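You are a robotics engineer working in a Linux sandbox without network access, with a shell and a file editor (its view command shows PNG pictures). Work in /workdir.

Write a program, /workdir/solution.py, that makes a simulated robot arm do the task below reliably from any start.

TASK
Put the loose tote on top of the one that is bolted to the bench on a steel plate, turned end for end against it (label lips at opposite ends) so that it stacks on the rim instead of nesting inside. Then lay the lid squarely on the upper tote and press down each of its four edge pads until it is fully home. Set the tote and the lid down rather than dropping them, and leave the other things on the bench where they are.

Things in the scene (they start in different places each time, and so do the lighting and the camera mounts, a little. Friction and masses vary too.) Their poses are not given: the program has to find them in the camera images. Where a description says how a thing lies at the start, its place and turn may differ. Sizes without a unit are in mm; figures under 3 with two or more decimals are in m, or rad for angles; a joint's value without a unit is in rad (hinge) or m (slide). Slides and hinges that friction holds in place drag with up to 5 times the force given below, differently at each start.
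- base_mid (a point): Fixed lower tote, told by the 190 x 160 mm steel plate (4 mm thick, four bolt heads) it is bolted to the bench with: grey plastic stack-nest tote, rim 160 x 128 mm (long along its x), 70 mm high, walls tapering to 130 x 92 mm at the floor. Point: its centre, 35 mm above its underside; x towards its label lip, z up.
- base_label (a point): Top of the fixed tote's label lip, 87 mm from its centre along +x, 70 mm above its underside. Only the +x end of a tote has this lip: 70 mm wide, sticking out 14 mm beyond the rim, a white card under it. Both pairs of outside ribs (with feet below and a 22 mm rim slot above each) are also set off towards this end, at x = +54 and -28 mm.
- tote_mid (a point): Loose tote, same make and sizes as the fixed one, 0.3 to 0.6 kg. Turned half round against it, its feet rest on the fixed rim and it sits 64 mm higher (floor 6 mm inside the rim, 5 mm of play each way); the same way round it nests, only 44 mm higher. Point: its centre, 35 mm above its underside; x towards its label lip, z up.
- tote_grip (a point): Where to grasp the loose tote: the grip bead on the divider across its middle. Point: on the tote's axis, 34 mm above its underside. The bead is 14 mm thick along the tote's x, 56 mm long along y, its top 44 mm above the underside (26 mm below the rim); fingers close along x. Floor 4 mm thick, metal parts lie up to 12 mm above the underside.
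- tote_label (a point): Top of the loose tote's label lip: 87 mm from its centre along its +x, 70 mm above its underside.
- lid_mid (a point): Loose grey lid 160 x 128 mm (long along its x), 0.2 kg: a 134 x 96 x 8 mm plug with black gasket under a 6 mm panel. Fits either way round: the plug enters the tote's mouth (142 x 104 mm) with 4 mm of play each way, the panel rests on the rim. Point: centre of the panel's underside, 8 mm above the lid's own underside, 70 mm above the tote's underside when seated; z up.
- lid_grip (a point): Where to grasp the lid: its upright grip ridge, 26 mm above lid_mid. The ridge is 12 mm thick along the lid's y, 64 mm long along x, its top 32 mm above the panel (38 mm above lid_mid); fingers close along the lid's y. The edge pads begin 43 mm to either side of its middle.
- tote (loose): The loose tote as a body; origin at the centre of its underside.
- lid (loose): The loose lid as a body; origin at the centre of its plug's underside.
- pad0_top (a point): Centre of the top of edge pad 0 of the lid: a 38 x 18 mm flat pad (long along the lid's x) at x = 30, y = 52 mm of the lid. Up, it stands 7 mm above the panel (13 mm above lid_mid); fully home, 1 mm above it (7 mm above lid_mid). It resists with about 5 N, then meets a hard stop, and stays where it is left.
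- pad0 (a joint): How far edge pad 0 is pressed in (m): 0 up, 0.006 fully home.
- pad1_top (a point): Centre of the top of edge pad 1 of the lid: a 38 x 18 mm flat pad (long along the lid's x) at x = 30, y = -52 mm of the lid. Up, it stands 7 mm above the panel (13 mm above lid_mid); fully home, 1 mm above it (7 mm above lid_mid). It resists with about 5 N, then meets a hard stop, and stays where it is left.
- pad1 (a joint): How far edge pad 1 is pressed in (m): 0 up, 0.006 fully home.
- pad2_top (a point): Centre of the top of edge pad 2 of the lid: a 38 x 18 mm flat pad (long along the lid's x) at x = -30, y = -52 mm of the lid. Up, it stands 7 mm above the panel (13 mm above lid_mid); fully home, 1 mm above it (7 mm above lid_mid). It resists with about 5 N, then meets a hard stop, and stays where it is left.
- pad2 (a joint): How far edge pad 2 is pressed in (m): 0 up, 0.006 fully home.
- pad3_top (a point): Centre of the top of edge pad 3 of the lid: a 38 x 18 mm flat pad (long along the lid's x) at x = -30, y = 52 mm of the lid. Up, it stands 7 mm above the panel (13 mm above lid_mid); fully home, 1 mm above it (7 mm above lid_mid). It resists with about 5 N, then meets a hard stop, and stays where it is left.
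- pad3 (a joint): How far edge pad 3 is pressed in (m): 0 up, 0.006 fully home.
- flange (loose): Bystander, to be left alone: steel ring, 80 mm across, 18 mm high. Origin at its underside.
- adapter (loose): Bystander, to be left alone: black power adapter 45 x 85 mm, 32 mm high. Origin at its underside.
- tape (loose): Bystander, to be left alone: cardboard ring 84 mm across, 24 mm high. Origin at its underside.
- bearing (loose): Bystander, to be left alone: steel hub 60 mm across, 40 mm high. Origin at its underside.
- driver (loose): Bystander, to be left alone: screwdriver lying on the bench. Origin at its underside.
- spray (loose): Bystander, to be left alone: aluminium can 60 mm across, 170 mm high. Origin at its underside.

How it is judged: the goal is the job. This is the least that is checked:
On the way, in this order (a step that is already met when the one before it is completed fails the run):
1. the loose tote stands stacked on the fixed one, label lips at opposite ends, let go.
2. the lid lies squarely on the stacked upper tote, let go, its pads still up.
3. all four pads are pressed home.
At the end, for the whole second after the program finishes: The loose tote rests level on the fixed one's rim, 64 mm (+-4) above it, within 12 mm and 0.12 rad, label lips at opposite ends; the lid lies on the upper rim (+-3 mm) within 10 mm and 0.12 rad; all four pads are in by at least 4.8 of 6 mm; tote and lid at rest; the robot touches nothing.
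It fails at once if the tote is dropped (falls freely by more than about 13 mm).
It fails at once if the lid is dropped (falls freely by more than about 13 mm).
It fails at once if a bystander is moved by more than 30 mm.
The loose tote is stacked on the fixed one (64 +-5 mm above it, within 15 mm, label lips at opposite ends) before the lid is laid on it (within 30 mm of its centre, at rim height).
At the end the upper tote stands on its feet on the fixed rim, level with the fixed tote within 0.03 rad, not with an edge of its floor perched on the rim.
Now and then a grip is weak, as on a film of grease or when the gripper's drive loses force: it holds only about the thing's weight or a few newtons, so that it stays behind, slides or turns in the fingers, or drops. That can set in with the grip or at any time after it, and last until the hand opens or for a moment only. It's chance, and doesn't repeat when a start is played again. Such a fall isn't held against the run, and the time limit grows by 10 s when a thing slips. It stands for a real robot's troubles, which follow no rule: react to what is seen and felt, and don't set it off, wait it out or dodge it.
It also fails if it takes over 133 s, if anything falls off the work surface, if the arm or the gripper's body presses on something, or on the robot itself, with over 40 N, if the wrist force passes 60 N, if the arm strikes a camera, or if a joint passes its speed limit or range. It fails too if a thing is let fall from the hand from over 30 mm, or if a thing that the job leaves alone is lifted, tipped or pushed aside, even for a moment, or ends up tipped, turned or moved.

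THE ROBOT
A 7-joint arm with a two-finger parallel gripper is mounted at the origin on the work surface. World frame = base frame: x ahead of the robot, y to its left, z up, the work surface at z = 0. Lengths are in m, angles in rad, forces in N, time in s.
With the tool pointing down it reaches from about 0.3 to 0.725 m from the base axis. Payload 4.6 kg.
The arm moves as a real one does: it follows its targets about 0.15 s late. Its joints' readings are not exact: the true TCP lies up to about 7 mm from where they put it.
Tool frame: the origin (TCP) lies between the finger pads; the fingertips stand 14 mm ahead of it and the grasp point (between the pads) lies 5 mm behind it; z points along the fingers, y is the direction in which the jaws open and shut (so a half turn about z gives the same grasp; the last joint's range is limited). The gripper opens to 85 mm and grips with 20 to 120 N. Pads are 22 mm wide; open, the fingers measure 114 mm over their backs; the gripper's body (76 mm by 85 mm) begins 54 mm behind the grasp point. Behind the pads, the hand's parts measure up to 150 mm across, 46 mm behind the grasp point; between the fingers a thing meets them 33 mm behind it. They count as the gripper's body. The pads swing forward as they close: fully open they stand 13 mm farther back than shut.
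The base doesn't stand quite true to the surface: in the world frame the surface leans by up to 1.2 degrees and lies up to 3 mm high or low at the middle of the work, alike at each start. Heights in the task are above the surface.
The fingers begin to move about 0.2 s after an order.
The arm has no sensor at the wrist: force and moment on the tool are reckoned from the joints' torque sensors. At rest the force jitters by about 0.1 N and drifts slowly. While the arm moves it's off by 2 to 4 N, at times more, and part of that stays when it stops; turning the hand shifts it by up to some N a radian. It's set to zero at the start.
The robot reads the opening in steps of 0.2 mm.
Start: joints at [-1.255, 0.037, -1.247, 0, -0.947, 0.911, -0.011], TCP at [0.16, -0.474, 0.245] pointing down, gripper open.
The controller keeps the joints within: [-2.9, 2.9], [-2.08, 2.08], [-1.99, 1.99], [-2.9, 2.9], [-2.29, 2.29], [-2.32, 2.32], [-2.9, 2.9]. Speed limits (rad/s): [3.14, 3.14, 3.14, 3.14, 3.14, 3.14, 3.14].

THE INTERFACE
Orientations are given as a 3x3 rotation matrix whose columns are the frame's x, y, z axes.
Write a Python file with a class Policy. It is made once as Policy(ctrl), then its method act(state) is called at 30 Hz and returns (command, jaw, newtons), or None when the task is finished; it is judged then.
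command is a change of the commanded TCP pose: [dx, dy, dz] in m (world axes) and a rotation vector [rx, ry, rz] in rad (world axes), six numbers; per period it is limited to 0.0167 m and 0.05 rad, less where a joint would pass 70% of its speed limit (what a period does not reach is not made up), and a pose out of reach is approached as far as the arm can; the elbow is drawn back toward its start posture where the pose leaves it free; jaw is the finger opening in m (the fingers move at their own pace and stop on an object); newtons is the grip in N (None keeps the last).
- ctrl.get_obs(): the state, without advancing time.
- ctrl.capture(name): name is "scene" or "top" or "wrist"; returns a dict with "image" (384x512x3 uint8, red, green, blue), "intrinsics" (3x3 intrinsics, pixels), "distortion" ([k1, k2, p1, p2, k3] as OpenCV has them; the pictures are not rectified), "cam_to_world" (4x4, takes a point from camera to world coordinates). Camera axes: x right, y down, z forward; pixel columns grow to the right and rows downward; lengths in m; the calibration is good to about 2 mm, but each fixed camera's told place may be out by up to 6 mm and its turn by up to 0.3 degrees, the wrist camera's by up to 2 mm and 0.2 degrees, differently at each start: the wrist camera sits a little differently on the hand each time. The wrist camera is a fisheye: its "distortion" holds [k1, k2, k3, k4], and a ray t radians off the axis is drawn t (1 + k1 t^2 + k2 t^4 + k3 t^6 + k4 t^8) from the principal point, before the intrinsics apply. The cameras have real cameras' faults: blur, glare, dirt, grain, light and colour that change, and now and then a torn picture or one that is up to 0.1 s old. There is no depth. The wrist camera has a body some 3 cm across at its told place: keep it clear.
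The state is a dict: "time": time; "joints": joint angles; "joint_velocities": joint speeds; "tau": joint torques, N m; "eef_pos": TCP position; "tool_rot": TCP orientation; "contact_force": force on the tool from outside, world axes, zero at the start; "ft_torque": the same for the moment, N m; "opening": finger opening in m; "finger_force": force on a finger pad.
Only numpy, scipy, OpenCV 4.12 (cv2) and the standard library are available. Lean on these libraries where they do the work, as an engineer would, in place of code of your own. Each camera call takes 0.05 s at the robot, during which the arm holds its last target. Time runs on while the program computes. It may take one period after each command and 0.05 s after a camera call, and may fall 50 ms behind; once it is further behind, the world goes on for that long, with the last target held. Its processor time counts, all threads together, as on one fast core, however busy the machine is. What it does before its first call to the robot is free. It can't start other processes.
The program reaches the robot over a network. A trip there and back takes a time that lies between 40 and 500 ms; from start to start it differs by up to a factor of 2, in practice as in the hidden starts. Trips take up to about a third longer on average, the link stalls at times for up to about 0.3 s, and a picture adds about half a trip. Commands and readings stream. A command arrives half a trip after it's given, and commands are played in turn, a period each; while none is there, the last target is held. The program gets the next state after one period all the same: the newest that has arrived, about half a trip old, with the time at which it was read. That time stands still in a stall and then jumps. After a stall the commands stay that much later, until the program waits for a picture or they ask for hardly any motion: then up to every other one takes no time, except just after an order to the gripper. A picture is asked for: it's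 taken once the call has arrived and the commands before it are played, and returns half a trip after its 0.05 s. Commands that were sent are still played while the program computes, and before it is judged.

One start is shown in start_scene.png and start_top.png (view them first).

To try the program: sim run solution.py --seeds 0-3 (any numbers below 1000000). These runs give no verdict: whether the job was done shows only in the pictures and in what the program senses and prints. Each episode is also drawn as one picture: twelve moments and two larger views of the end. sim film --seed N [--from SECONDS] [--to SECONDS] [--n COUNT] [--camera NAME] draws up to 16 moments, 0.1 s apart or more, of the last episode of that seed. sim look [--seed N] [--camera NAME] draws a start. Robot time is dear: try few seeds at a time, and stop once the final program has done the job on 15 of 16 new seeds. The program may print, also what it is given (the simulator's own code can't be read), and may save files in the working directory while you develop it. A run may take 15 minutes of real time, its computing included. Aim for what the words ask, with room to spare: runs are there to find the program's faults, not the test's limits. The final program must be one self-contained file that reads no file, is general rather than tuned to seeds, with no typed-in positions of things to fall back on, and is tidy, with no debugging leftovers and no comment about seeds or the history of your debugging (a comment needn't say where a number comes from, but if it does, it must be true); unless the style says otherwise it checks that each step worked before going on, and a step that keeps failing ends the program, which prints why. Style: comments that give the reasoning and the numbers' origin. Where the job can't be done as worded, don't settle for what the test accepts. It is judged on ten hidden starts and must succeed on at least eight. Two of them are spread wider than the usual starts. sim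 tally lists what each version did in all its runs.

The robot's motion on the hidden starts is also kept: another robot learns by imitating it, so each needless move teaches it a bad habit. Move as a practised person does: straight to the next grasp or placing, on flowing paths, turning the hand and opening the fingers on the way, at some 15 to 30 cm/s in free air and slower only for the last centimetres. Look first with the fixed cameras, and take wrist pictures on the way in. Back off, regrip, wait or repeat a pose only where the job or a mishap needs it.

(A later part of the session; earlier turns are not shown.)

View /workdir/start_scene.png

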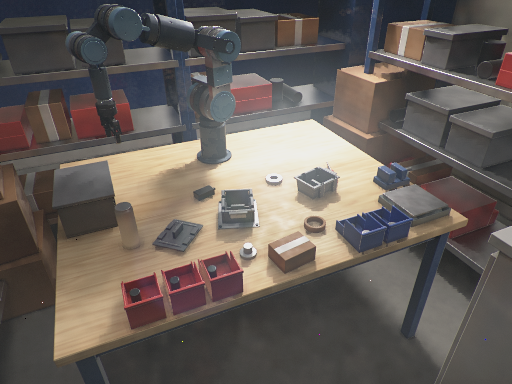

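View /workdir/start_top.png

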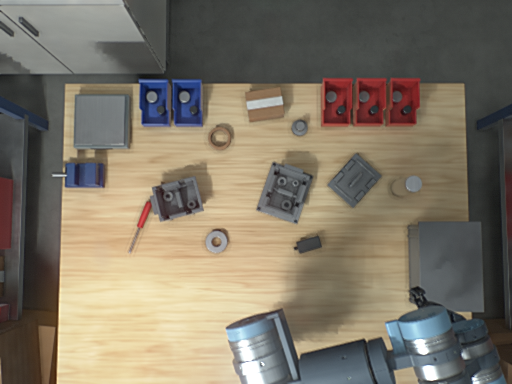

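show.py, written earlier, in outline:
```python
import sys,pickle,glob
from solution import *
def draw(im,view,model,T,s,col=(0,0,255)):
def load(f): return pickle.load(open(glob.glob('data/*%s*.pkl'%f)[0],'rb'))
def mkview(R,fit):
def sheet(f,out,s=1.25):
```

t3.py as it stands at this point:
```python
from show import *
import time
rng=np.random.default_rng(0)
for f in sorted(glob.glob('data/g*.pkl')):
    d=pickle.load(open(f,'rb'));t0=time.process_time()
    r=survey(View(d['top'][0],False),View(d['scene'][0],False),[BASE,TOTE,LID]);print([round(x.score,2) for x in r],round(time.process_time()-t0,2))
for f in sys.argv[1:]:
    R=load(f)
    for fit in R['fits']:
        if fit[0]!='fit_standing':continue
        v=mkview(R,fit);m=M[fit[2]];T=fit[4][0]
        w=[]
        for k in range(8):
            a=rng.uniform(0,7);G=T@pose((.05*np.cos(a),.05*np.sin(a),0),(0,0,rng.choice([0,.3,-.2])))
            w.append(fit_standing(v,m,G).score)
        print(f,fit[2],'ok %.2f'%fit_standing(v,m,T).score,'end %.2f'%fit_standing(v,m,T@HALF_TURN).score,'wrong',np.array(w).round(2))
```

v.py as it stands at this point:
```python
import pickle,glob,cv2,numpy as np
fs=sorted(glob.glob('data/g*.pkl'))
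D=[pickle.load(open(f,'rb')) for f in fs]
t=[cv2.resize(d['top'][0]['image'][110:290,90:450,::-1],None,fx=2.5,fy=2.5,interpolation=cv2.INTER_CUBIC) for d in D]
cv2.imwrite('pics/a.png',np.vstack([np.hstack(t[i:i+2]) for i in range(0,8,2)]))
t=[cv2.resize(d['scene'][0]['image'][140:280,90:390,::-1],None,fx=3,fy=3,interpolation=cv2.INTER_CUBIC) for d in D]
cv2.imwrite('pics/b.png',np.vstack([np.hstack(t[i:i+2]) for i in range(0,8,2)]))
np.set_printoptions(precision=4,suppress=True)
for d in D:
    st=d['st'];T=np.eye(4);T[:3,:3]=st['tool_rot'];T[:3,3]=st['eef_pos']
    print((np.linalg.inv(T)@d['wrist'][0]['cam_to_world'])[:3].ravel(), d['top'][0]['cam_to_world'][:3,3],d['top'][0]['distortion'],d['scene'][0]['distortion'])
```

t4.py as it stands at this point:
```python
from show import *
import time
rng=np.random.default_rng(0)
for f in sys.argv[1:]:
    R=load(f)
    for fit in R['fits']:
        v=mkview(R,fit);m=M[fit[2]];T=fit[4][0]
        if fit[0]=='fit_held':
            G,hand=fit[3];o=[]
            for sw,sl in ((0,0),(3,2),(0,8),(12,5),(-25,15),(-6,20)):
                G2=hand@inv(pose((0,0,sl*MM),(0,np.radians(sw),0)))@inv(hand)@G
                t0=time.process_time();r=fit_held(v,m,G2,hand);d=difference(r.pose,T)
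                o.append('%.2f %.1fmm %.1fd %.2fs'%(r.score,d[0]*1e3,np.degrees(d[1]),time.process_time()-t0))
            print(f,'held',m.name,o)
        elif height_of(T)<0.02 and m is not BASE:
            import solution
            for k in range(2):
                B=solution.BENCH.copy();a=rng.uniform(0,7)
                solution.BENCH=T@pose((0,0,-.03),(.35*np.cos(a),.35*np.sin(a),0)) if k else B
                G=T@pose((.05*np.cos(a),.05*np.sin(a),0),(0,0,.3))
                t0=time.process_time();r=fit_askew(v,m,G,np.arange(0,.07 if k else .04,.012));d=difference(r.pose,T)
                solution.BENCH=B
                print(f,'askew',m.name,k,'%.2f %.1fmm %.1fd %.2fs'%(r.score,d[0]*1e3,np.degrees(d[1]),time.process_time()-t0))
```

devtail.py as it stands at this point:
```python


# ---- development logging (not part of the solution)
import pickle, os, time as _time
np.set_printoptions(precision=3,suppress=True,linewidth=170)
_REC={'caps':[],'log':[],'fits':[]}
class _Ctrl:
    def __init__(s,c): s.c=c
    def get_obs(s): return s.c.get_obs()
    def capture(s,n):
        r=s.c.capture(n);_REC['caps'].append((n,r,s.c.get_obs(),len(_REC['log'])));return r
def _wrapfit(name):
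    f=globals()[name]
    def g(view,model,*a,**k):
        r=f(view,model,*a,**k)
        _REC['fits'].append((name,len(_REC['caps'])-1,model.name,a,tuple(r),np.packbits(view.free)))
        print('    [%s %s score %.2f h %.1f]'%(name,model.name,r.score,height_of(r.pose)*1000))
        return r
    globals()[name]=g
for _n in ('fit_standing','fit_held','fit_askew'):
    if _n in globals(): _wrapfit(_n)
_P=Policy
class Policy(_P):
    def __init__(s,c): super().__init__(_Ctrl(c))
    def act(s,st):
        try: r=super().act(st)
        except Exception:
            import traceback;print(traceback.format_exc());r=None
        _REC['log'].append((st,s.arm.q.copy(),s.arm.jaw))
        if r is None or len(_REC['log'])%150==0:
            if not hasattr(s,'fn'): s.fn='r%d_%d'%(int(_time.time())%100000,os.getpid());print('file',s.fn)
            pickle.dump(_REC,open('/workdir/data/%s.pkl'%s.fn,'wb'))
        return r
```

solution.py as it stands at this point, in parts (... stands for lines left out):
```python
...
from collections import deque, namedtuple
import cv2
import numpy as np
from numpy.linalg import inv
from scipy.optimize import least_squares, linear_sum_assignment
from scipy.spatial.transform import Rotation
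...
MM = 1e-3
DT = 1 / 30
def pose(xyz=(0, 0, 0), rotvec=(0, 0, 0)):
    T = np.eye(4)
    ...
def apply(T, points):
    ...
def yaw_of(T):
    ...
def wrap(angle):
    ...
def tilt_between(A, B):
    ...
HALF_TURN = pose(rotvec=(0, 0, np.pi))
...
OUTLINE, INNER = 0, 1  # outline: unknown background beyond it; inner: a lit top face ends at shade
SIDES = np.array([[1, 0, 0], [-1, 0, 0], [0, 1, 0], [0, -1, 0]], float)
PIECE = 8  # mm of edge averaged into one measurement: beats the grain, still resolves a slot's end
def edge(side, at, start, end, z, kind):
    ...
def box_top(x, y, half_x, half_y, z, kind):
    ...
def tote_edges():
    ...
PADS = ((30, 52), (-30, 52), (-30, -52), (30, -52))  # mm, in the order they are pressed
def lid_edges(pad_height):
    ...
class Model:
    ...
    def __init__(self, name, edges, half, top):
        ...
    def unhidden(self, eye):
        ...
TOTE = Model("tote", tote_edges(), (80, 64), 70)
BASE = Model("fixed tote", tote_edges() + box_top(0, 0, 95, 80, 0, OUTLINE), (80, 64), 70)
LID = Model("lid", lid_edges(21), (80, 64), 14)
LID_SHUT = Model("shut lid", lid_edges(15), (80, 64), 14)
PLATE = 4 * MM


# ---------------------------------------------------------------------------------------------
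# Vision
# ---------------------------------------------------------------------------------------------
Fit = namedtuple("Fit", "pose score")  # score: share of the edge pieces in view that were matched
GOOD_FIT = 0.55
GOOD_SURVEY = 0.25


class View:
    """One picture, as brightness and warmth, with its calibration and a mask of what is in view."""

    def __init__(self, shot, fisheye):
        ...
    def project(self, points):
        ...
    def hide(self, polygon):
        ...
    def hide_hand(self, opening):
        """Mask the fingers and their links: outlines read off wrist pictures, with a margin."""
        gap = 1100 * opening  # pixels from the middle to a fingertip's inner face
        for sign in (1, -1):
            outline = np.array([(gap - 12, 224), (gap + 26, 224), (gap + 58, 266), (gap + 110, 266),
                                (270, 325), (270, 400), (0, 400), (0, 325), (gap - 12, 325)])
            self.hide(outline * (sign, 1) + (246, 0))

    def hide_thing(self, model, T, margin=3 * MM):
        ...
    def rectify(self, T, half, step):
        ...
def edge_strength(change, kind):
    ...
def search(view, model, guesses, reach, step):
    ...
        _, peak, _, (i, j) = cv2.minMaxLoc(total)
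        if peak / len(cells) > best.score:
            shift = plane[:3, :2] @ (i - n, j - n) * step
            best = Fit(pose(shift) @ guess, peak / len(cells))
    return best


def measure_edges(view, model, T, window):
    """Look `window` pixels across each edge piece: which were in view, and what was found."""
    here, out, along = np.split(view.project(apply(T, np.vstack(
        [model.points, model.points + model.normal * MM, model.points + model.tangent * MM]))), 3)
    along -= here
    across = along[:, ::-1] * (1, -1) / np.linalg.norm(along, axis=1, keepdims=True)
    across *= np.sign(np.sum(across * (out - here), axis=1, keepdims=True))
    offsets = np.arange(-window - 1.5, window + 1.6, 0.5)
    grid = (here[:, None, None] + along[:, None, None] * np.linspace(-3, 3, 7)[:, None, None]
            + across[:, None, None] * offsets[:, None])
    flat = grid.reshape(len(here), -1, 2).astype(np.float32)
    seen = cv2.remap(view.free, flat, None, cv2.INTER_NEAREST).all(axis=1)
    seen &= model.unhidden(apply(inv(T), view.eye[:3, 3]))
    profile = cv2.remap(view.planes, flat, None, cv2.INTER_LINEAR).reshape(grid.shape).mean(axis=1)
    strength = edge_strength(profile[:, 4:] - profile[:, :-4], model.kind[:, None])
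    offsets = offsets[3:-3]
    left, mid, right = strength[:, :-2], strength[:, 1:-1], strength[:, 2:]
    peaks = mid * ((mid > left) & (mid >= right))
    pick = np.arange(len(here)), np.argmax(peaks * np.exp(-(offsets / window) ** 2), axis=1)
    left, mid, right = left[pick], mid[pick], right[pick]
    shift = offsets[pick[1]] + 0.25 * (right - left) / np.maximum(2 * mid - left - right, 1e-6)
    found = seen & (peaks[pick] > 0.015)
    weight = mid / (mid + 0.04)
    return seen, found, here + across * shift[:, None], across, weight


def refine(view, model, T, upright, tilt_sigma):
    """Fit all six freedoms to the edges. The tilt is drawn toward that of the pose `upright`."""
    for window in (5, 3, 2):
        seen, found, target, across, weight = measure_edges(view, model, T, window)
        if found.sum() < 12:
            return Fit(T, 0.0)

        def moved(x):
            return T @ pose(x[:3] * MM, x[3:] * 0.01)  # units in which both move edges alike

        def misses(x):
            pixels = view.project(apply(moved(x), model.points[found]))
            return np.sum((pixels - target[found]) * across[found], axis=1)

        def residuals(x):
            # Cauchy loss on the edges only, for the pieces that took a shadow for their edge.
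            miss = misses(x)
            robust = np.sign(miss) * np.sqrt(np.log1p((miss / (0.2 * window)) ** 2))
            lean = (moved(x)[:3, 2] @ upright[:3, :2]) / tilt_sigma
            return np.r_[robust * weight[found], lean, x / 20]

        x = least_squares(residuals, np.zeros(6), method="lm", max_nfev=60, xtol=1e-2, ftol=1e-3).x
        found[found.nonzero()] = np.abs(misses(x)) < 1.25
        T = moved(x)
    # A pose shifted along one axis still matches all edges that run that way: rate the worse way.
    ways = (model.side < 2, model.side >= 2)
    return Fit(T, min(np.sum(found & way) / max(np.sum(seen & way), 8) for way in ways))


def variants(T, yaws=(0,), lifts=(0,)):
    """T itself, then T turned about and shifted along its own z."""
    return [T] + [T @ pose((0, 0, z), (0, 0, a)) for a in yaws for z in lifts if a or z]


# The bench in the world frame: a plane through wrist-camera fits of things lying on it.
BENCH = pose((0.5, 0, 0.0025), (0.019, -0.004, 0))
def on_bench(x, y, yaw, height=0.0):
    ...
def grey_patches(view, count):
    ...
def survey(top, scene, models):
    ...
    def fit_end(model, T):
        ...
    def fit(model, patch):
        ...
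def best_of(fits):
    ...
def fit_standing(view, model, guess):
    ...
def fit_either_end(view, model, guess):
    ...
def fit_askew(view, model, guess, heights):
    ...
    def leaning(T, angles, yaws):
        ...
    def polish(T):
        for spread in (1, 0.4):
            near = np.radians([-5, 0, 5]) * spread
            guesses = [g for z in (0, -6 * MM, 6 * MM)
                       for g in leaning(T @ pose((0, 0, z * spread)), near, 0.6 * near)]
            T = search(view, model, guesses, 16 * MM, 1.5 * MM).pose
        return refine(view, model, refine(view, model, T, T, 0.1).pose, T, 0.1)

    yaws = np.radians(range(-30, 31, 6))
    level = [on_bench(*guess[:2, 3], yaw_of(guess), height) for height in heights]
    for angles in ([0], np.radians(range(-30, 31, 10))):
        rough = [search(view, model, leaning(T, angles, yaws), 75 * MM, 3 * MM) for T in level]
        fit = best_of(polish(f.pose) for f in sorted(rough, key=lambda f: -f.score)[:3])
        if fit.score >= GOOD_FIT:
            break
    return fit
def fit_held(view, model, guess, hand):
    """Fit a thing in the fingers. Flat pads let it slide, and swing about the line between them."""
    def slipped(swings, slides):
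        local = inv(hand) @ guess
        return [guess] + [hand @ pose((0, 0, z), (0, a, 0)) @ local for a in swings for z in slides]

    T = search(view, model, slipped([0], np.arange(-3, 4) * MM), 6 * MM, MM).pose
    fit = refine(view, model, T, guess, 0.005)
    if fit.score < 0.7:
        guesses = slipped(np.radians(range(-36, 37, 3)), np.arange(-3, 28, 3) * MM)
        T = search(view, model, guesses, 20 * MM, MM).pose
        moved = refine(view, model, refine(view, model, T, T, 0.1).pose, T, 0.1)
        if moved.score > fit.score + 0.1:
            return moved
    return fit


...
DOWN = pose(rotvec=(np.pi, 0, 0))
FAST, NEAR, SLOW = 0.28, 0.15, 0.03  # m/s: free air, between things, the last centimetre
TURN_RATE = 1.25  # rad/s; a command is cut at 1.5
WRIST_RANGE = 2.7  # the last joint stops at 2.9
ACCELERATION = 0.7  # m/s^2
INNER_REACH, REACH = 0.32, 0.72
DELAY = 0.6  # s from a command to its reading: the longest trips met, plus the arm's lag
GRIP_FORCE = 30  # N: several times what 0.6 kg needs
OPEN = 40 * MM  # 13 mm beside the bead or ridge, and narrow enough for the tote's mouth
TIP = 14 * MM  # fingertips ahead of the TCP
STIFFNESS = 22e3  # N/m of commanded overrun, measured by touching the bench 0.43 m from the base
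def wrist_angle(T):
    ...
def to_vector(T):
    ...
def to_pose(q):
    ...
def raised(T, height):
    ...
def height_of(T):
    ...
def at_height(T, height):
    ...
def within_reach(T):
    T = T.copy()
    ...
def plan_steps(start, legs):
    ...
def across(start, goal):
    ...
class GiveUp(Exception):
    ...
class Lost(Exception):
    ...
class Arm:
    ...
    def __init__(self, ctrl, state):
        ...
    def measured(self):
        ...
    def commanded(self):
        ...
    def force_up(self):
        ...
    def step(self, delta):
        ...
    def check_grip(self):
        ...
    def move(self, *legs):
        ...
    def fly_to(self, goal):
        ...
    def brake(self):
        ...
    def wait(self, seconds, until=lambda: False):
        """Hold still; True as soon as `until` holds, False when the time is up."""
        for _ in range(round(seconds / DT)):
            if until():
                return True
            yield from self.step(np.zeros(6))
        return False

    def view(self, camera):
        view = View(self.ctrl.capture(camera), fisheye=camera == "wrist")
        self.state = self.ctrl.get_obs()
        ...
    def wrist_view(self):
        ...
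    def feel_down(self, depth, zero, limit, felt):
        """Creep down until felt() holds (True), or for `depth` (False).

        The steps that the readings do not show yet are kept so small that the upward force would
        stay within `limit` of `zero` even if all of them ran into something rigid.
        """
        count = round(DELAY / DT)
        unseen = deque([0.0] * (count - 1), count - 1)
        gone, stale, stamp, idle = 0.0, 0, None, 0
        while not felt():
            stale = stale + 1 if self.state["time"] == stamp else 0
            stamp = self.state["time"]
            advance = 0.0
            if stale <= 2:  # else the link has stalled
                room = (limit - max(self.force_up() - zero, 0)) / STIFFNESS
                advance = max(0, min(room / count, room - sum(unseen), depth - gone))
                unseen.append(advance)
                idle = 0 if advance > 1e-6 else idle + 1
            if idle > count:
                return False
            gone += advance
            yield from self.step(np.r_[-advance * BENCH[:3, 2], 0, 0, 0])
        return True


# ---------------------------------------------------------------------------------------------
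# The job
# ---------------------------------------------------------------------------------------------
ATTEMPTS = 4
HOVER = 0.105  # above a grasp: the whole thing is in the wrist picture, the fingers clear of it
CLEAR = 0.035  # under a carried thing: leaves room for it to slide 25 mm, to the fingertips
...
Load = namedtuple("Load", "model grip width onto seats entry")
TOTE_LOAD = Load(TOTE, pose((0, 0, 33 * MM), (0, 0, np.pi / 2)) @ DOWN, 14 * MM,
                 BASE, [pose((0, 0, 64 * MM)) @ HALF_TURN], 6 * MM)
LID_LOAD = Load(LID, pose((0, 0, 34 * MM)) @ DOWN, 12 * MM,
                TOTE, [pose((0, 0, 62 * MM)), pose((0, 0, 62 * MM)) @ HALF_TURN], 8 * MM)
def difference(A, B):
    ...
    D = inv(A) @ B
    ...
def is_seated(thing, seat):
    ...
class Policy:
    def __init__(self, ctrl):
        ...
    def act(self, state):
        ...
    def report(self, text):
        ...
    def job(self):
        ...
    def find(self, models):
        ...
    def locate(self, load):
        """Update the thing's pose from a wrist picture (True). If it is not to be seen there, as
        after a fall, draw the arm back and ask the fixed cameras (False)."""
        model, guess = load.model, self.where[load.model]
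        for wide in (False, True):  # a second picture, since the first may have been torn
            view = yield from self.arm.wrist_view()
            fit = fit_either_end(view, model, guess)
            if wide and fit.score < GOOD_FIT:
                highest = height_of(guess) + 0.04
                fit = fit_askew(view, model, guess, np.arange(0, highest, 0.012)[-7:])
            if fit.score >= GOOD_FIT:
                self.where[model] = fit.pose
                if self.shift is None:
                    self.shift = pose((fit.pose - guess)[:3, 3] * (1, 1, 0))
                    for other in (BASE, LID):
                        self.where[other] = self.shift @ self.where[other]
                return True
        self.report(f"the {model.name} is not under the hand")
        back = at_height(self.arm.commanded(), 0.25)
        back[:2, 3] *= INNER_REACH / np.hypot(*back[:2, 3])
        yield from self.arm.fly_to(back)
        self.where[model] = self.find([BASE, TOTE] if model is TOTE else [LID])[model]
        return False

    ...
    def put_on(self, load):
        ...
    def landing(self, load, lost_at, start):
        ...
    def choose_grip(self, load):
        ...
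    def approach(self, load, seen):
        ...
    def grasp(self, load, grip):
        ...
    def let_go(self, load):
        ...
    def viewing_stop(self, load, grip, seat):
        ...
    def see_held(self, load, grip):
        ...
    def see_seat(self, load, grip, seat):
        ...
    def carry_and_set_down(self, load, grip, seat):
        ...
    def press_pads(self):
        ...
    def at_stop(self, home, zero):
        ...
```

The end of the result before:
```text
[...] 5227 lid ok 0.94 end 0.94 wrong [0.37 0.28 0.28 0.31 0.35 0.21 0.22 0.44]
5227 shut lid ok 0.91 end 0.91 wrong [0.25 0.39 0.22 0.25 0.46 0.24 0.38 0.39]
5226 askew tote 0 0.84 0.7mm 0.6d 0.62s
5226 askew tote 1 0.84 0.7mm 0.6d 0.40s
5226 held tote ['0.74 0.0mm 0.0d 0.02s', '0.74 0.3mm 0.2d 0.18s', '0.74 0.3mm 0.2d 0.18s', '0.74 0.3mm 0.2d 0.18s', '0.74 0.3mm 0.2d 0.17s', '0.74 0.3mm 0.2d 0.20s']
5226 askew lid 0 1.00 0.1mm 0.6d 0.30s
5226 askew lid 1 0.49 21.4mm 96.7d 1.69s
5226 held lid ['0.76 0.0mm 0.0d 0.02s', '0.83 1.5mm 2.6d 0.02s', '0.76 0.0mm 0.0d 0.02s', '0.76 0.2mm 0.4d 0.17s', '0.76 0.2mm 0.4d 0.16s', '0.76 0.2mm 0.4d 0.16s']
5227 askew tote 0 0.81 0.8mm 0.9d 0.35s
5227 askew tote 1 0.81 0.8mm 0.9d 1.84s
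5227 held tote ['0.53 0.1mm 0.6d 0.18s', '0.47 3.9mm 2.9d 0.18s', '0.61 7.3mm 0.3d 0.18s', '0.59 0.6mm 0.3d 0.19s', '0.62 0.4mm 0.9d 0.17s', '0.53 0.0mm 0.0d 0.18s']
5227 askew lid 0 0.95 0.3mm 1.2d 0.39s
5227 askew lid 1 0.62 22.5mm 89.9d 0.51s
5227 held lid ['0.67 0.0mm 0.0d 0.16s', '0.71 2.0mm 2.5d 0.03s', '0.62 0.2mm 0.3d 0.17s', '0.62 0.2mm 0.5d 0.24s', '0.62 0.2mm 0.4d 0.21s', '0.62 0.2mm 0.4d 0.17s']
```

```bash
cd /workdir; cat > t5.py <<'E'
from show import *
t=[]
for f in sys.argv[1:]:
    R=load(f)
    for fit in R['fits']:
        if fit[0]!='fit_held':continue
        v=mkview(R,fit);m=M[fit[2]];T=fit_held(v,m,*fit[3]).pose;s=2
        im=R['caps'][fit[1]][1]['image'][...,::-1].astype(float);im=np.clip(im*130/np.median(im[100:250]),0,255).astype(np.uint8)
        im=cv2.resize(im,None,fx=s,fy=s,interpolation=cv2.INTER_CUBIC)
        seen,found,tg,ac,w=measure_edges(v,m,T,3);p=v.project(apply(T,m.points))
        for i in np.nonzero(seen)[0]:
            e=(tg[i]-p[i])@ac[i]
            cv2.circle(im,tuple(np.int32(p[i]*s+1)),2,(0,255,0) if found[i] and abs(e)<1.25 else (0,0,255) if found[i] else (255,0,0),-1)
            if found[i]:cv2.putText(im,'%.1f'%e,tuple(np.int32(p[i]*s+4)),0,.35,(0,255,255))
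        t.append(im[80:620])
cv2.imwrite('pics/a.png',np.vstack([np.hstack(t[i:i+2]) for i in range(0,len(t)-1,2)]))
E
python3 t5.py 5226 5227
```

View /workdir/pics/a.png

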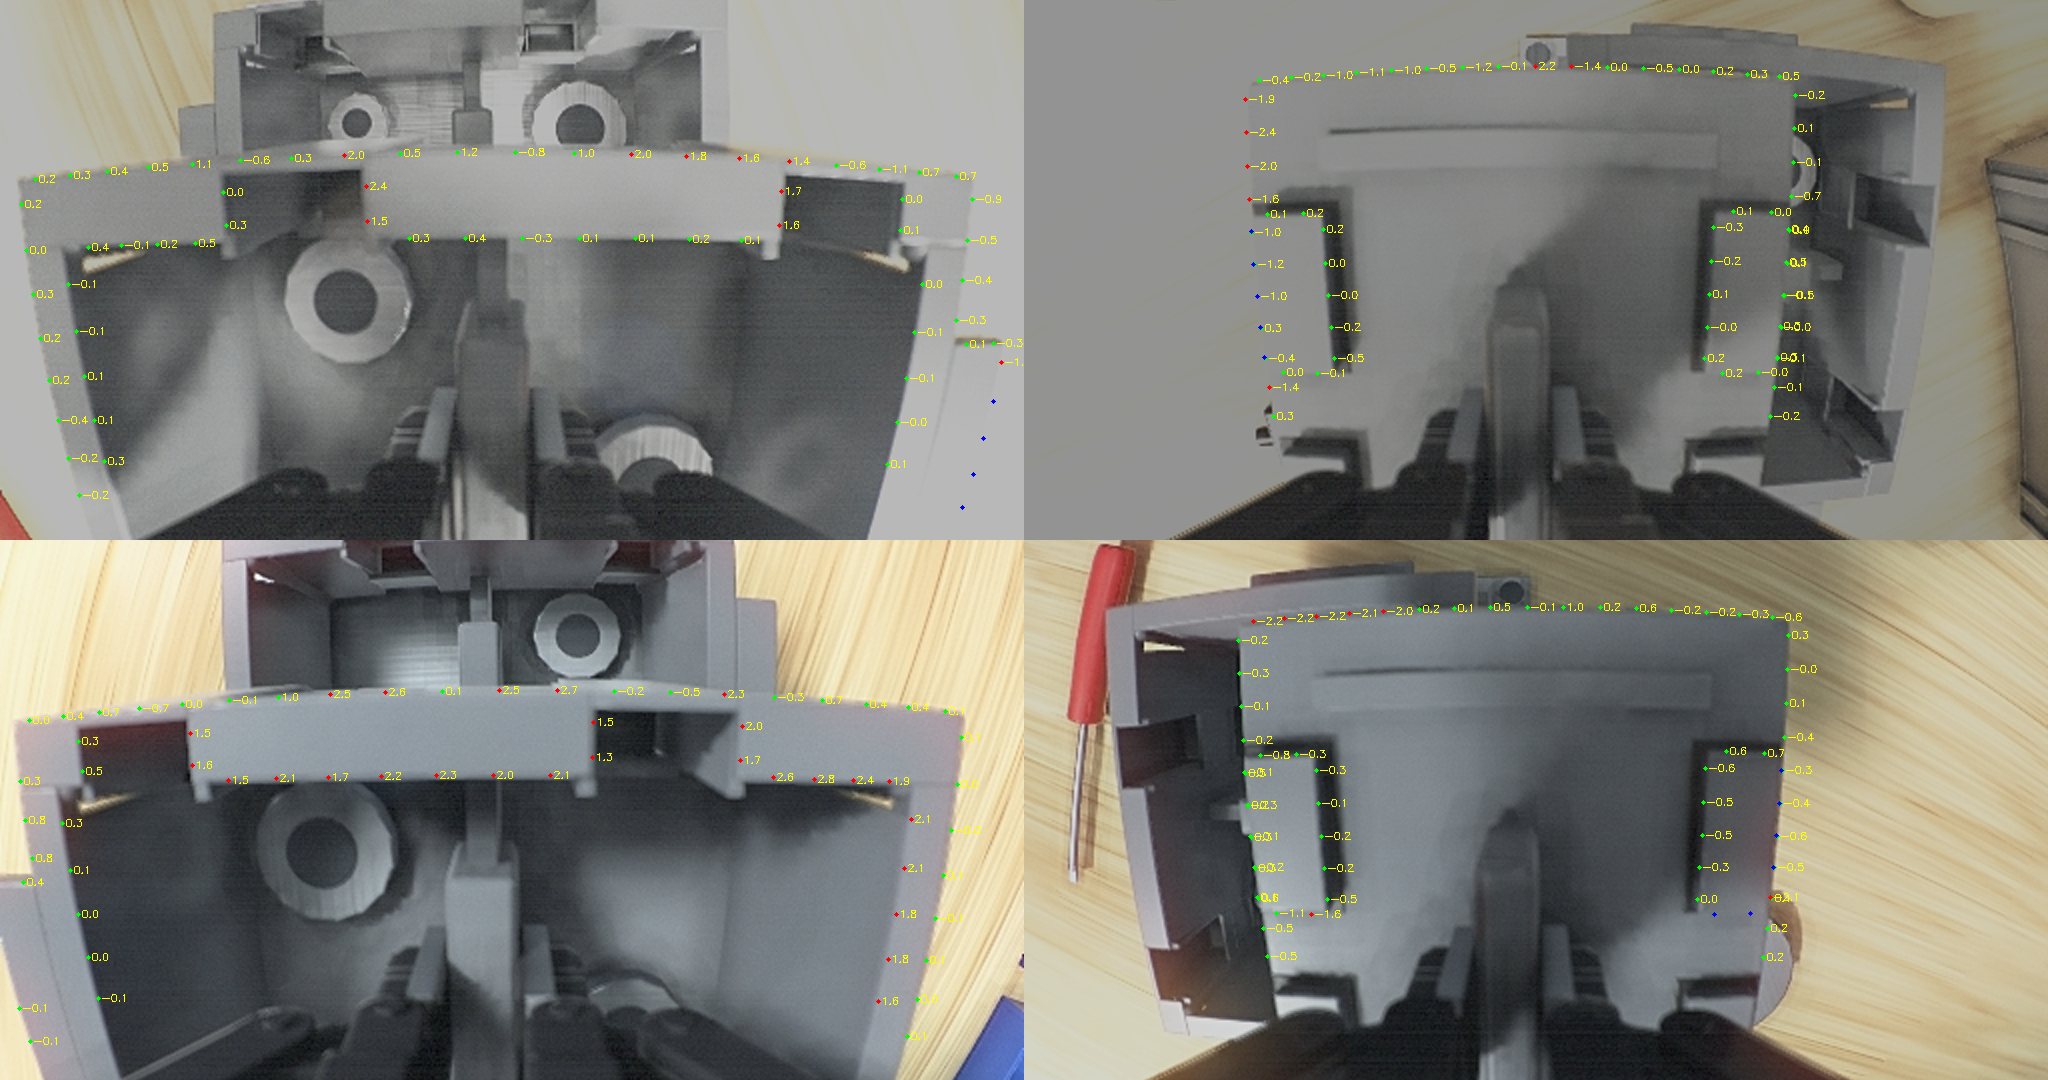

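```bash
cd /workdir; python3 - <<'E'
s=open('part1.py').read()
a=s.index('def measure_edges');b=s.index('def variants')
s=s[:a]+'''def measure_edges(view, model, T, window):
    """Look `window` steps across each edge piece. A step is a pixel, or 0.6 mm if that is more,
    since near things are blurred. Returns per piece: in view, edge found, its pixel, the vector
    that turns a pixel offset into steps across the edge, and a weight."""
    here, out, along = np.split(view.project(apply(T, np.vstack(
        [model.points, model.points + model.normal * MM, model.points + model.tangent * MM]))), 3)
    along -= here
    per_mm = np.linalg.norm(along, axis=1, keepdims=True)
    step = np.maximum(1, 0.6 * per_mm)
    normal = along[:, ::-1] * (1, -1) / per_mm
    normal *= np.sign(np.sum(normal * (out - here), axis=1, keepdims=True))
    offsets = np.arange(-window - 1.5, window + 1.6, 0.5)
    grid = (here[:, None, None] + along[:, None, None] * np.linspace(-3, 3, 7)[:, None, None]
            + (normal * step)[:, None, None] * offsets[:, None])
    flat = grid.reshape(len(here), -1, 2).astype(np.float32)
    seen = cv2.remap(view.free, flat, None, cv2.INTER_NEAREST).all(axis=1)
    seen &= model.unhidden(apply(inv(T), view.eye[:3, 3]))
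    profile = cv2.remap(view.planes, flat, None, cv2.INTER_LINEAR).reshape(grid.shape).mean(axis=1)
    # Back from logarithms, in which a blurred edge is steepest on its dark side.
    profile[..., 0] = np.exp(profile[..., 0] - profile[..., 0].mean(axis=1, keepdims=True))
    strength = edge_strength(profile[:, 4:] - profile[:, :-4], model.kind[:, None])
    offsets = offsets[3:-3]
    left, mid, right = strength[:, :-2], strength[:, 1:-1], strength[:, 2:]
    peaks = mid * ((mid > left) & (mid >= right))
    pick = np.arange(len(here)), np.argmax(peaks * np.exp(-(offsets / window) ** 2), axis=1)
    left, mid, right = left[pick], mid[pick], right[pick]
    shift = offsets[pick[1]] + 0.25 * (right - left) / np.maximum(2 * mid - left - right, 1e-6)
    found = seen & (peaks[pick] > 0.015)
    return seen, found, here + normal * step * shift[:, None], normal / step, mid / (mid + 0.04)


'''+s[s.index('def refine'):]
s=s.replace("target, across, weight","target, normal, weight").replace("* across[found]","* normal[found]")
open('part1.py','w').write(s)
s=open('part2.py').read()
s=s.replace('''    fit = refine(view, model, T, guess, 0.005)
''','''    fit = refine(view, model, T, guess, 0.012)
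''')
open('part2.py','w').write(s)
s=open('t4.py').read()
s=s.replace("T@pose((0,0,-.03),(.35*np.cos(a),.35*np.sin(a),0))","pose(T[:3,3]-(0,0,.03),(.35*np.cos(a),.35*np.sin(a),0))")
open('t4.py','w').write(s)
E
cat part1.py part2.py > solution.py; cat solution.py devtail.py > dev.py
python3 t3.py 5226 5227 | tail -14;python3 t4.py 5226 5227;python3 t5.py 5226 5227
```

View /workdir/pics/a.png

```text
5226 tote ok 0.87 end 0.67 wrong [0.23 0.29 0.29 0.15 0.34 0.15 0.29 0.15]
5226 fixed tote ok 0.79 end 0.62 wrong [0.28 0.25 0.45 0.19 0.29 0.3  0.37 0.12]
5226 tote ok 0.74 end 0.64 wrong [0.3  0.18 0.18 0.29 0.27 0.24 0.31 0.28]
5226 lid ok 0.98 end 0.98 wrong [0.21 0.26 0.18 0.13 0.1  0.22 0.2  0.42]
5226 tote ok 0.87 end 0.62 wrong [0.29 0.57 0.22 0.5  0.36 0.26 0.52 0.5 ]
5226 lid ok 0.94 end 0.94 wrong [0.29 0.32 0.25 0.25 0.22 0.15 0.13 0.17]
5226 shut lid ok 0.92 end 0.92 wrong [0.3  0.38 0.29 0.21 0.26 0.24 0.29 0.26]
5227 tote ok 0.83 end 0.65 wrong [0.33 0.26 0.46 0.27 0.37 0.34 0.45 0.32]
5227 fixed tote ok 0.90 end 0.60 wrong [0.18 0.35 0.57 0.25 0.3  0.   0.23 0.29]
5227 tote ok 0.88 end 0.72 wrong [0.41 0.14 0.33 0.42 0.19 0.17 0.21 0.33]
5227 lid ok 0.95 end 0.95 wrong [0.42 0.14 0.3  0.32 0.21 0.5  0.27 0.15]
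5227 tote ok 0.84 end 0.38 wrong [0.44 0.32 0.29 0.42 0.44 0.36 0.33 0.4 ]
5227 lid ok 0.94 end 0.94 wrong [0.33 0.25 0.28 0.25 0.31 0.28 0.23 0.47]
5227 shut lid ok 0.84 end 0.84 wrong [0.22 0.33 0.24 0.31 0.33 0.2  0.34 0.27]
5226 askew tote 0 0.84 0.8mm 0.6d 0.36s
5226 askew tote 1 0.87 0.7mm 0.6d 0.37s
5226 held tote ['0.86 0.4mm 0.3d 0.02s', '0.88 1.7mm 1.2d 0.02s', '0.86 0.5mm 0.3d 0.18s', '0.86 0.5mm 0.3d 0.18s', '0.86 0.5mm 0.3d 0.17s', '0.86 0.5mm 0.3d 0.18s']
5226 askew lid 0 0.98 0.2mm 0.9d 0.31s
5226 askew lid 1 0.98 0.2mm 0.7d 0.35s
5226 held lid ['0.76 0.2mm 0.2d 0.02s', '0.86 1.1mm 1.6d 0.02s', '0.76 0.2mm 0.2d 0.02s', '0.76 0.3mm 0.3d 0.18s', '0.76 0.3mm 0.3d 0.18s', '0.76 0.3mm 0.2d 0.16s']
5227 askew tote 0 0.84 0.3mm 0.5d 0.35s
5227 askew tote 1 0.84 0.3mm 0.5d 0.37s
5227 held tote ['0.84 0.3mm 0.4d 0.03s', '0.88 1.6mm 1.1d 0.02s', '0.84 0.3mm 0.3d 0.20s', '0.84 0.3mm 0.3d 0.20s', '0.84 0.3mm 0.3d 0.17s', '0.84 0.3mm 0.3d 0.20s']
5227 askew lid 0 0.91 0.6mm 1.7d 0.34s
5227 askew lid 1 0.91 0.6mm 1.8d 0.38s
5227 held lid ['0.67 0.3mm 0.2d 0.18s', '0.83 1.4mm 1.7d 0.02s', '0.67 0.3mm 0.2d 0.18s', '0.67 0.3mm 0.2d 0.19s', '0.67 0.3mm 0.2d 0.19s', '0.67 0.3mm 0.3d 0.19s']
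```

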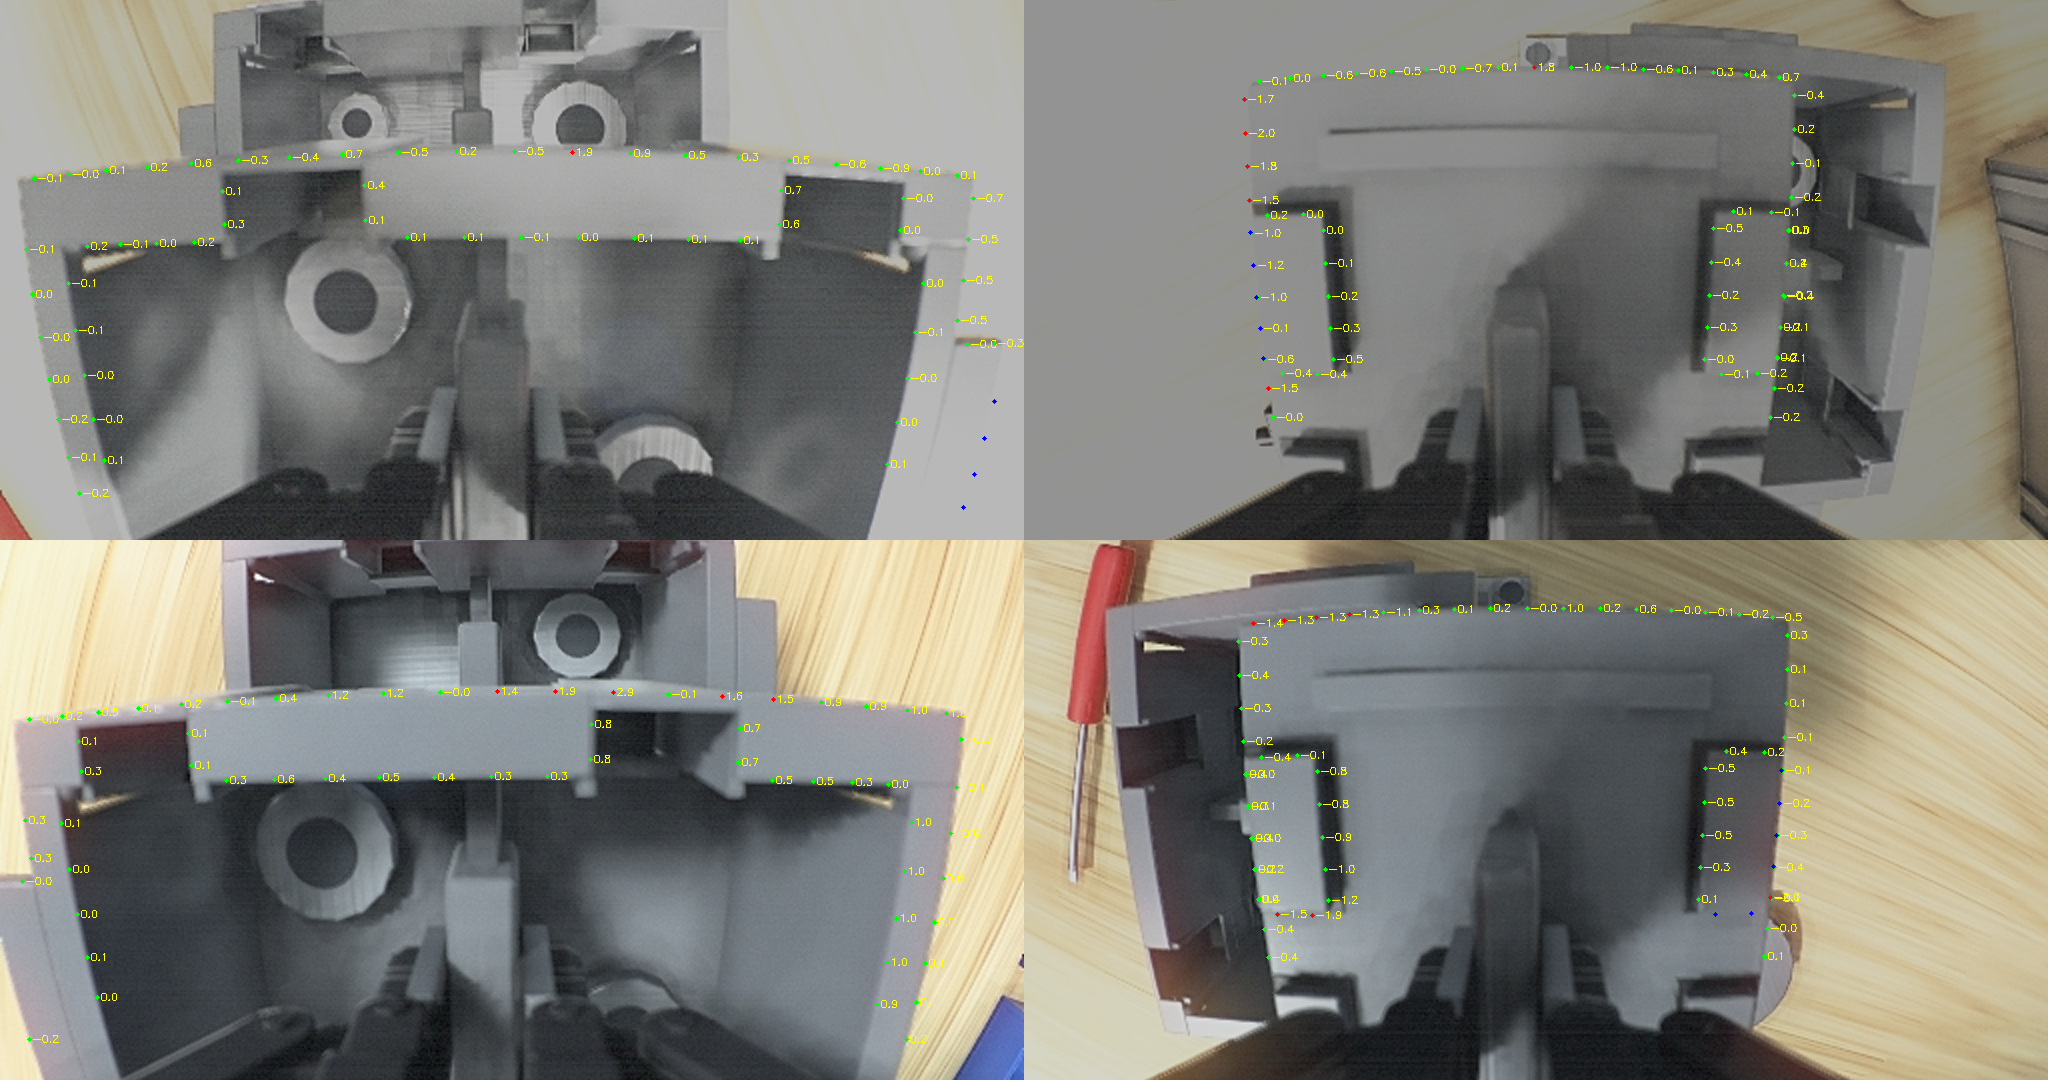

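```bash
cd /workdir; python3 - <<'E'
s=open('part1.py').read()
s=s.replace("(gap + 58, 266), (gap + 110, 266)","(gap + 58, 270), (gap + 110, 270)")
open('part1.py','w').write(s)
s=open('part2.py').read()
s=s.replace('''            fit = fit_either_end(view, model, guess)
            if wide and fit.score < GOOD_FIT:
                highest = height_of(guess) + 0.04
                fit = fit_askew(view, model, guess, np.arange(0, highest, 0.012)[-7:])
            if fit.score >= GOOD_FIT:
''','''            fit = fit_either_end(view, model, guess)
            if fit.score >= GOOD_FIT:
''')
s=s.replace('''        for wide in (False, True):  # a second''','''        for _ in range(2):  # a second''')
s=s.replace('''                return True
        self.report(f"the {model.name} is not under the hand")
''','''                return True
        fit = fit_askew(view, model, guess, np.arange(0, height_of(guess) + 0.04, 0.012)[-7:])
        if fit.score >= GOOD_FIT:
            self.where[model] = fit.pose
            return False
        self.report(f"the {model.name} is not under the hand")
''')
s=s.replace('''(True). If it is not to be seen there, as
        after a fall, draw the arm back and ask the fixed cameras (False)."""''','''(True). If it is not where expected, as
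        after a fall, search more widely, at last with the fixed cameras (False: look again)."""''')
s=s.replace('''        if fit.score >= GOOD_FIT:
            break
    return fit''','''        if fit.score >= SURE_FIT:
            break
    return fit''').replace("    if fit.score < 0.7:","    if fit.score < SURE_FIT:")
open('part2.py','w').write(s)
s=open('part1.py').read()
s=s.replace("GOOD_FIT = 0.55\n","GOOD_FIT, SURE_FIT = 0.55, 0.7\n")
open('part1.py','w').write(s)
s=open('devtail.py').read()
s=s.replace("print('    [%s %s score %.2f h %.1f]'%(name,model.name,r.score,height_of(r.pose)*1000))","_D=inv(a[0])@r.pose;_O.append('[%s %s %.2f h%.1f d%s]'%(name[4:8],model.name,r.score,height_of(r.pose)*1000,(_D[:3,3]*1e3).round(1)))")
s=s.replace("_REC={","_O=[]\n_REC={")
s=s.replace("_P=Policy","""_fd=Arm.feel_down
def _feel(s,depth,zero,limit,felt):
    h=height_of(s.commanded());r=yield from _fd(s,depth,zero,limit,felt)
    _O.append('<%.1fs feel %s %.1f F%.0f>'%(s.state['time'],r,(height_of(s.measured())-h)*1e3,s.force_up()-zero));return r
Arm.feel_down=_feel
_P=Policy""")
s=s.replace("        if r is None or len","        if r is None: print(' '.join(_O))\n        if r is None or len")
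open('devtail.py','w').write(s)
E
cat part1.py part2.py > solution.py; cat solution.py devtail.py > dev.py; sim run dev.py --seeds 2-7
```

```text
seed 2: ran (41.18 s, 0.56 s of it while the program computed)
  peaks (forces smoothed over 0.04 s; joint_speed as a share of its limit): {'wrist_N': 35.67, 'joint_speed': 0.46}
  printed:
    file r18434_7383
    39.7 s: done: tote stacked, lid on, four pads home
    [stan tote 0.97 h1.6 d[-0.1 -9.8  1.6]] [stan tote 0.69 h1.5 d[ 0.2 -0.1 -0.1]] [held tote 0.82 h109.5 d[-0.2 -0.1  0.2]] [stan fixed tote 0.86 h1.6 d[ 4.2  1.3 -2.4]] [stan fixed tote 0.59 h1.4 d[-0.1  0.1 -0.2]] <12.6s feel True -1.0 F6> [stan tote 0.63 h65.6 d[ 0.4 -0.   0. ]] [stan tote 0.62 h65.4 d[-0.1 -0.1 -0.2]] [stan lid 0.95 h-0.6 d[-4.6  0.1 -0.6]] [held lid 0.89 h172.0 d[0.2 0.4 1.3]] [stan tote 0.84 h65.7 d[0.7 2.  0. ]] [stan tote 0.52 h66.0 d[ 0.  -0.3  0.4]] <25.0s feel True -2.0 F6> [stan lid 0.94 h126.1 d[-0.4  0.1 -1.5]] <30.0s feel True -1.1 F18> <32.4s feel True -0.2 F21> <35.3s feel True -0.2 F19> <37.8s feel True 0.2 F25> [stan shut lid 0.81 h125.8 d[ 1.7  0.4 -0.4]]
seed 3: ran (40.17 s, 0.41 s of it while the program computed)
  peaks (forces smoothed over 0.04 s; joint_speed as a share of its limit): {'wrist_N': 29.08, 'joint_speed': 0.3}
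  printed:
    file r18435_7382
    38.8 s: done: tote stacked, lid on, four pads home
    [stan tote 0.86 h2.8 d[ 0.6 -9.   2.8]] [stan tote 0.65 h2.8 d[-0. -0. -0.]] [held tote 0.81 h108.8 d[-0.2 -0.7 -0.3]] [stan fixed tote 0.61 h2.2 d[-5.2  3.8 -1.6]] [stan fixed tote 0.58 h2.3 d[ 0.9 -0.6  0.1]] <12.2s feel True -1.9 F7> [stan tote 0.76 h65.8 d[-0.1  0.3 -0.4]] [stan tote 0.54 h66.1 d[-0.2  0.2  0.3]] [stan lid 1.00 h0.8 d[ 0.5 -0.7  0.9]] [held lid 0.89 h172.0 d[0.4 0.2 1. ]] [stan tote 0.83 h66.3 d[0.2 0.8 0.5]] [stan tote 0.55 h63.4 d[-24.    1.2  -2.9]] <24.2s feel True -1.9 F6> [stan lid 0.98 h126.6 d[-0.7 -0.2 -1.7]] <29.3s feel True -2.5 F18> <31.7s feel True 0.1 F23> <34.6s feel True 0.1 F21> <37.0s feel True -0.1 F21> [stan shut lid 0.92 h126.2 d[-1.2 -0.4 -0.4]]
seed 4: ran (39.82 s, 0.58 s of it while the program computed)
  peaks (forces smoothed over 0.04 s; joint_speed as a share of its limit): {'wrist_N': 33.81, 'joint_speed': 0.35}
  printed:
    file r18435_7385
    38.3 s: done: tote stacked, lid on, four pads home
    [stan tote 0.81 h-0.0 d[-6.3 -6.2 -0. ]] [stan tote 0.65 h0.0 d[-0.1 -0.   0.1]] [held tote 0.88 h109.0 d[-0.1  0.2 -0.1]] [stan fixed tote 0.96 h-0.3 d[ 1.9 -2.5 -4.1]] [stan fixed tote 0.64 h-0.2 d[-0.   0.   0.1]] <12.2s feel True -0.8 F7> [stan tote 0.71 h64.4 d[-0.4  0.   0.7]] [stan tote 0.59 h64.4 d[-0.1  0.1 -0.1]] [stan lid 1.00 h-1.7 d[-2.7 -5.1 -1.6]] [held lid 0.89 h171.3 d[-0.8 -0.   1.7]] [stan tote 0.88 h64.7 d[-0.4 -0.5  0.3]] [stan tote 0.65 h65.0 d[ 0.  -0.   0.2]] <24.3s feel True -2.2 F7> [stan lid 0.97 h125.0 d[ 0.6 -0.3 -1.8]] <28.8s feel True -0.1 F17> <31.1s feel True -0.2 F15> <33.7s feel True -0.1 F17> <36.2s feel True 0.2 F22> [stan shut lid 0.87 h124.5 d[ 1.9  0.3 -0.5]]
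seed 5: ran (46.04 s, 0.74 s of it while the program computed)
  peaks (forces smoothed over 0.04 s; joint_speed as a share of its limit): {'wrist_N': 26.77, 'joint_speed': 0.28}
  printed:
    file r18435_7384
    7.6 s: the tote has slipped out of the fingers
    44.5 s: done: tote stacked, lid on, four pads home
    [stan tote 0.77 h0.7 d[-3.6  4.6  0.7]] [stan tote 0.72 h1.0 d[-0.2 -0.1  0.3]] [stan tote 0.73 h0.7 d[0.1 0.1 0. ]] [stan tote 0.69 h0.9 d[-0.1 -0.   0.1]] [held tote 0.85 h108.7 d[ 0.2  0.1 -0.5]] [stan fixed tote 0.82 h1.4 d[ 1.4 -2.8 -2.5]] [stan fixed tote 0.62 h1.4 d[-0.1  0.1 -0.1]] <16.3s feel True -1.7 F7> [stan tote 0.68 h65.0 d[ 0.2  0.2 -0.4]] [stan tote 0.67 h64.9 d[-0.1 -0.1 -0.1]] [stan lid 0.94 h-0.9 d[ 4.5  3.1 -0.8]] [held lid 0.82 h165.8 d[-0.   0.1 -4.5]] [stan tote 0.92 h65.7 d[-2.2 -1.2  0.7]] [stan tote 0.77 h66.5 d[-0.2  0.3  0.8]] <30.8s feel True -2.6 F7> [stan lid 0.96 h125.9 d[-0.4  0.6 -1.8]] <35.5s feel True -0.7 F16> <37.8s feel True -0.2 F15> <40.4s feel True 0.0 F16> <42.6s feel True 0.2 F19> [stan shut lid 0.87 h125.3 d[ 1.2 -0.7 -0.6]]
seed 6: ran (45.08 s, 0.72 s of it while the program computed)
  peaks (forces smoothed over 0.04 s; joint_speed as a share of its limit): {'wrist_N': 31.37, 'joint_speed': 0.31}
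  printed:
    file r18473_8837
    43.5 s: done: tote stacked, lid on, four pads home
    [stan tote 0.87 h2.9 d[-4.6  9.6  2.9]] [stan tote 0.76 h3.0 d[-0.1 -0.1  0.1]] [held tote 0.89 h109.1 d[ 0.5 -0.2  0. ]] [stan fixed tote 0.70 h3.3 d[ 1.6 -3.  -0.5]] [stan fixed tote 0.55 h4.1 d[0.3 0.5 0.7]] <12.4s feel True -0.7 F9> [stan tote 0.83 h68.0 d[-0.4  1.   0.7]] [stan tote 0.77 h67.4 d[-0.2  0.3 -0.6]] [stan lid 0.90 h0.9 d[4.1 0.3 1.1]] [held lid 0.89 h174.1 d[-0.1  0.   0.8]] [stan tote 0.90 h68.2 d[-0.7 -0.4  0.3]] [stan tote 0.74 h69.5 d[-0.4  0.5  1.2]] <27.8s feel True -3.1 F7> [stan lid 0.85 h128.2 d[ 0.1  0.8 -2. ]] <33.8s feel True -3.1 F21> <36.4s feel True -0.3 F19> <39.4s feel True 0.2 F21> <41.5s feel True 0.3 F19> [stan shut lid 0.84 h127.8 d[ 1.7 -0.9 -0.5]]
seed 7: ran (51.61 s, 0.94 s of it while the program computed)
  peaks (forces smoothed over 0.04 s; joint_speed as a share of its limit): {'wrist_N': 36.82, 'joint_speed': 0.32}
  printed:
    file r18474_8850
    24.0 s: the lid has slipped out of the fingers
    50.0 s: done: tote stacked, lid on, four pads home
    [stan tote 0.91 h2.1 d[-8.   5.1  2.1]] [stan tote 0.68 h2.1 d[-0.  0. -0.]] [held tote 0.70 h108.8 d[-0.6 -0.3 -0.3]] [stan fixed tote 0.64 h2.4 d[ 3.9 -6.3 -1.4]] [stan fixed tote 0.57 h2.3 d[-0.  0. -0.]] <15.2s feel True -1.5 F7> [stan tote 0.68 h66.5 d[-0.4  0.7  0.1]] [stan tote 0.68 h66.7 d[-0.1 -0.   0.2]] [stan lid 0.88 h0.5 d[-1.8 -3.5  0.7]] [stan lid 0.97 h0.3 d[-0.3  0.9 -0.2]] [held lid 0.89 h169.8 d[ 0.3  1.3 -1.9]] [stan tote 0.72 h66.7 d[ 0.5 -0.8  0.2]] [stan tote 0.46 h67.9 d[-0.2  0.5  1.2]] <33.8s feel True -2.3 F6> [stan lid 0.97 h127.1 d[ 0.4 -1.2 -1.6]] <39.7s feel True -2.1 F21> <42.4s feel True -0.2 F22> <45.4s feel True 0.0 F20> <48.0s feel True 0.2 F21> [stan shut lid 0.91 h126.8 d[ 1.2 -0.4 -0.4]]
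seed 2 drawn, picture: /workdir/pics/film_18_2.png
seed 3 drawn, picture: /workdir/pics/film_18_3.png
seed 4 drawn, picture: /workdir/pics/film_18_4.png
seed 5 drawn, picture: /workdir/pics/film_18_5.png
seed 6 drawn, picture: /workdir/pics/film_18_6.png
seed 7 drawn, picture: /workdir/pics/film_18_7.png
6 run
```

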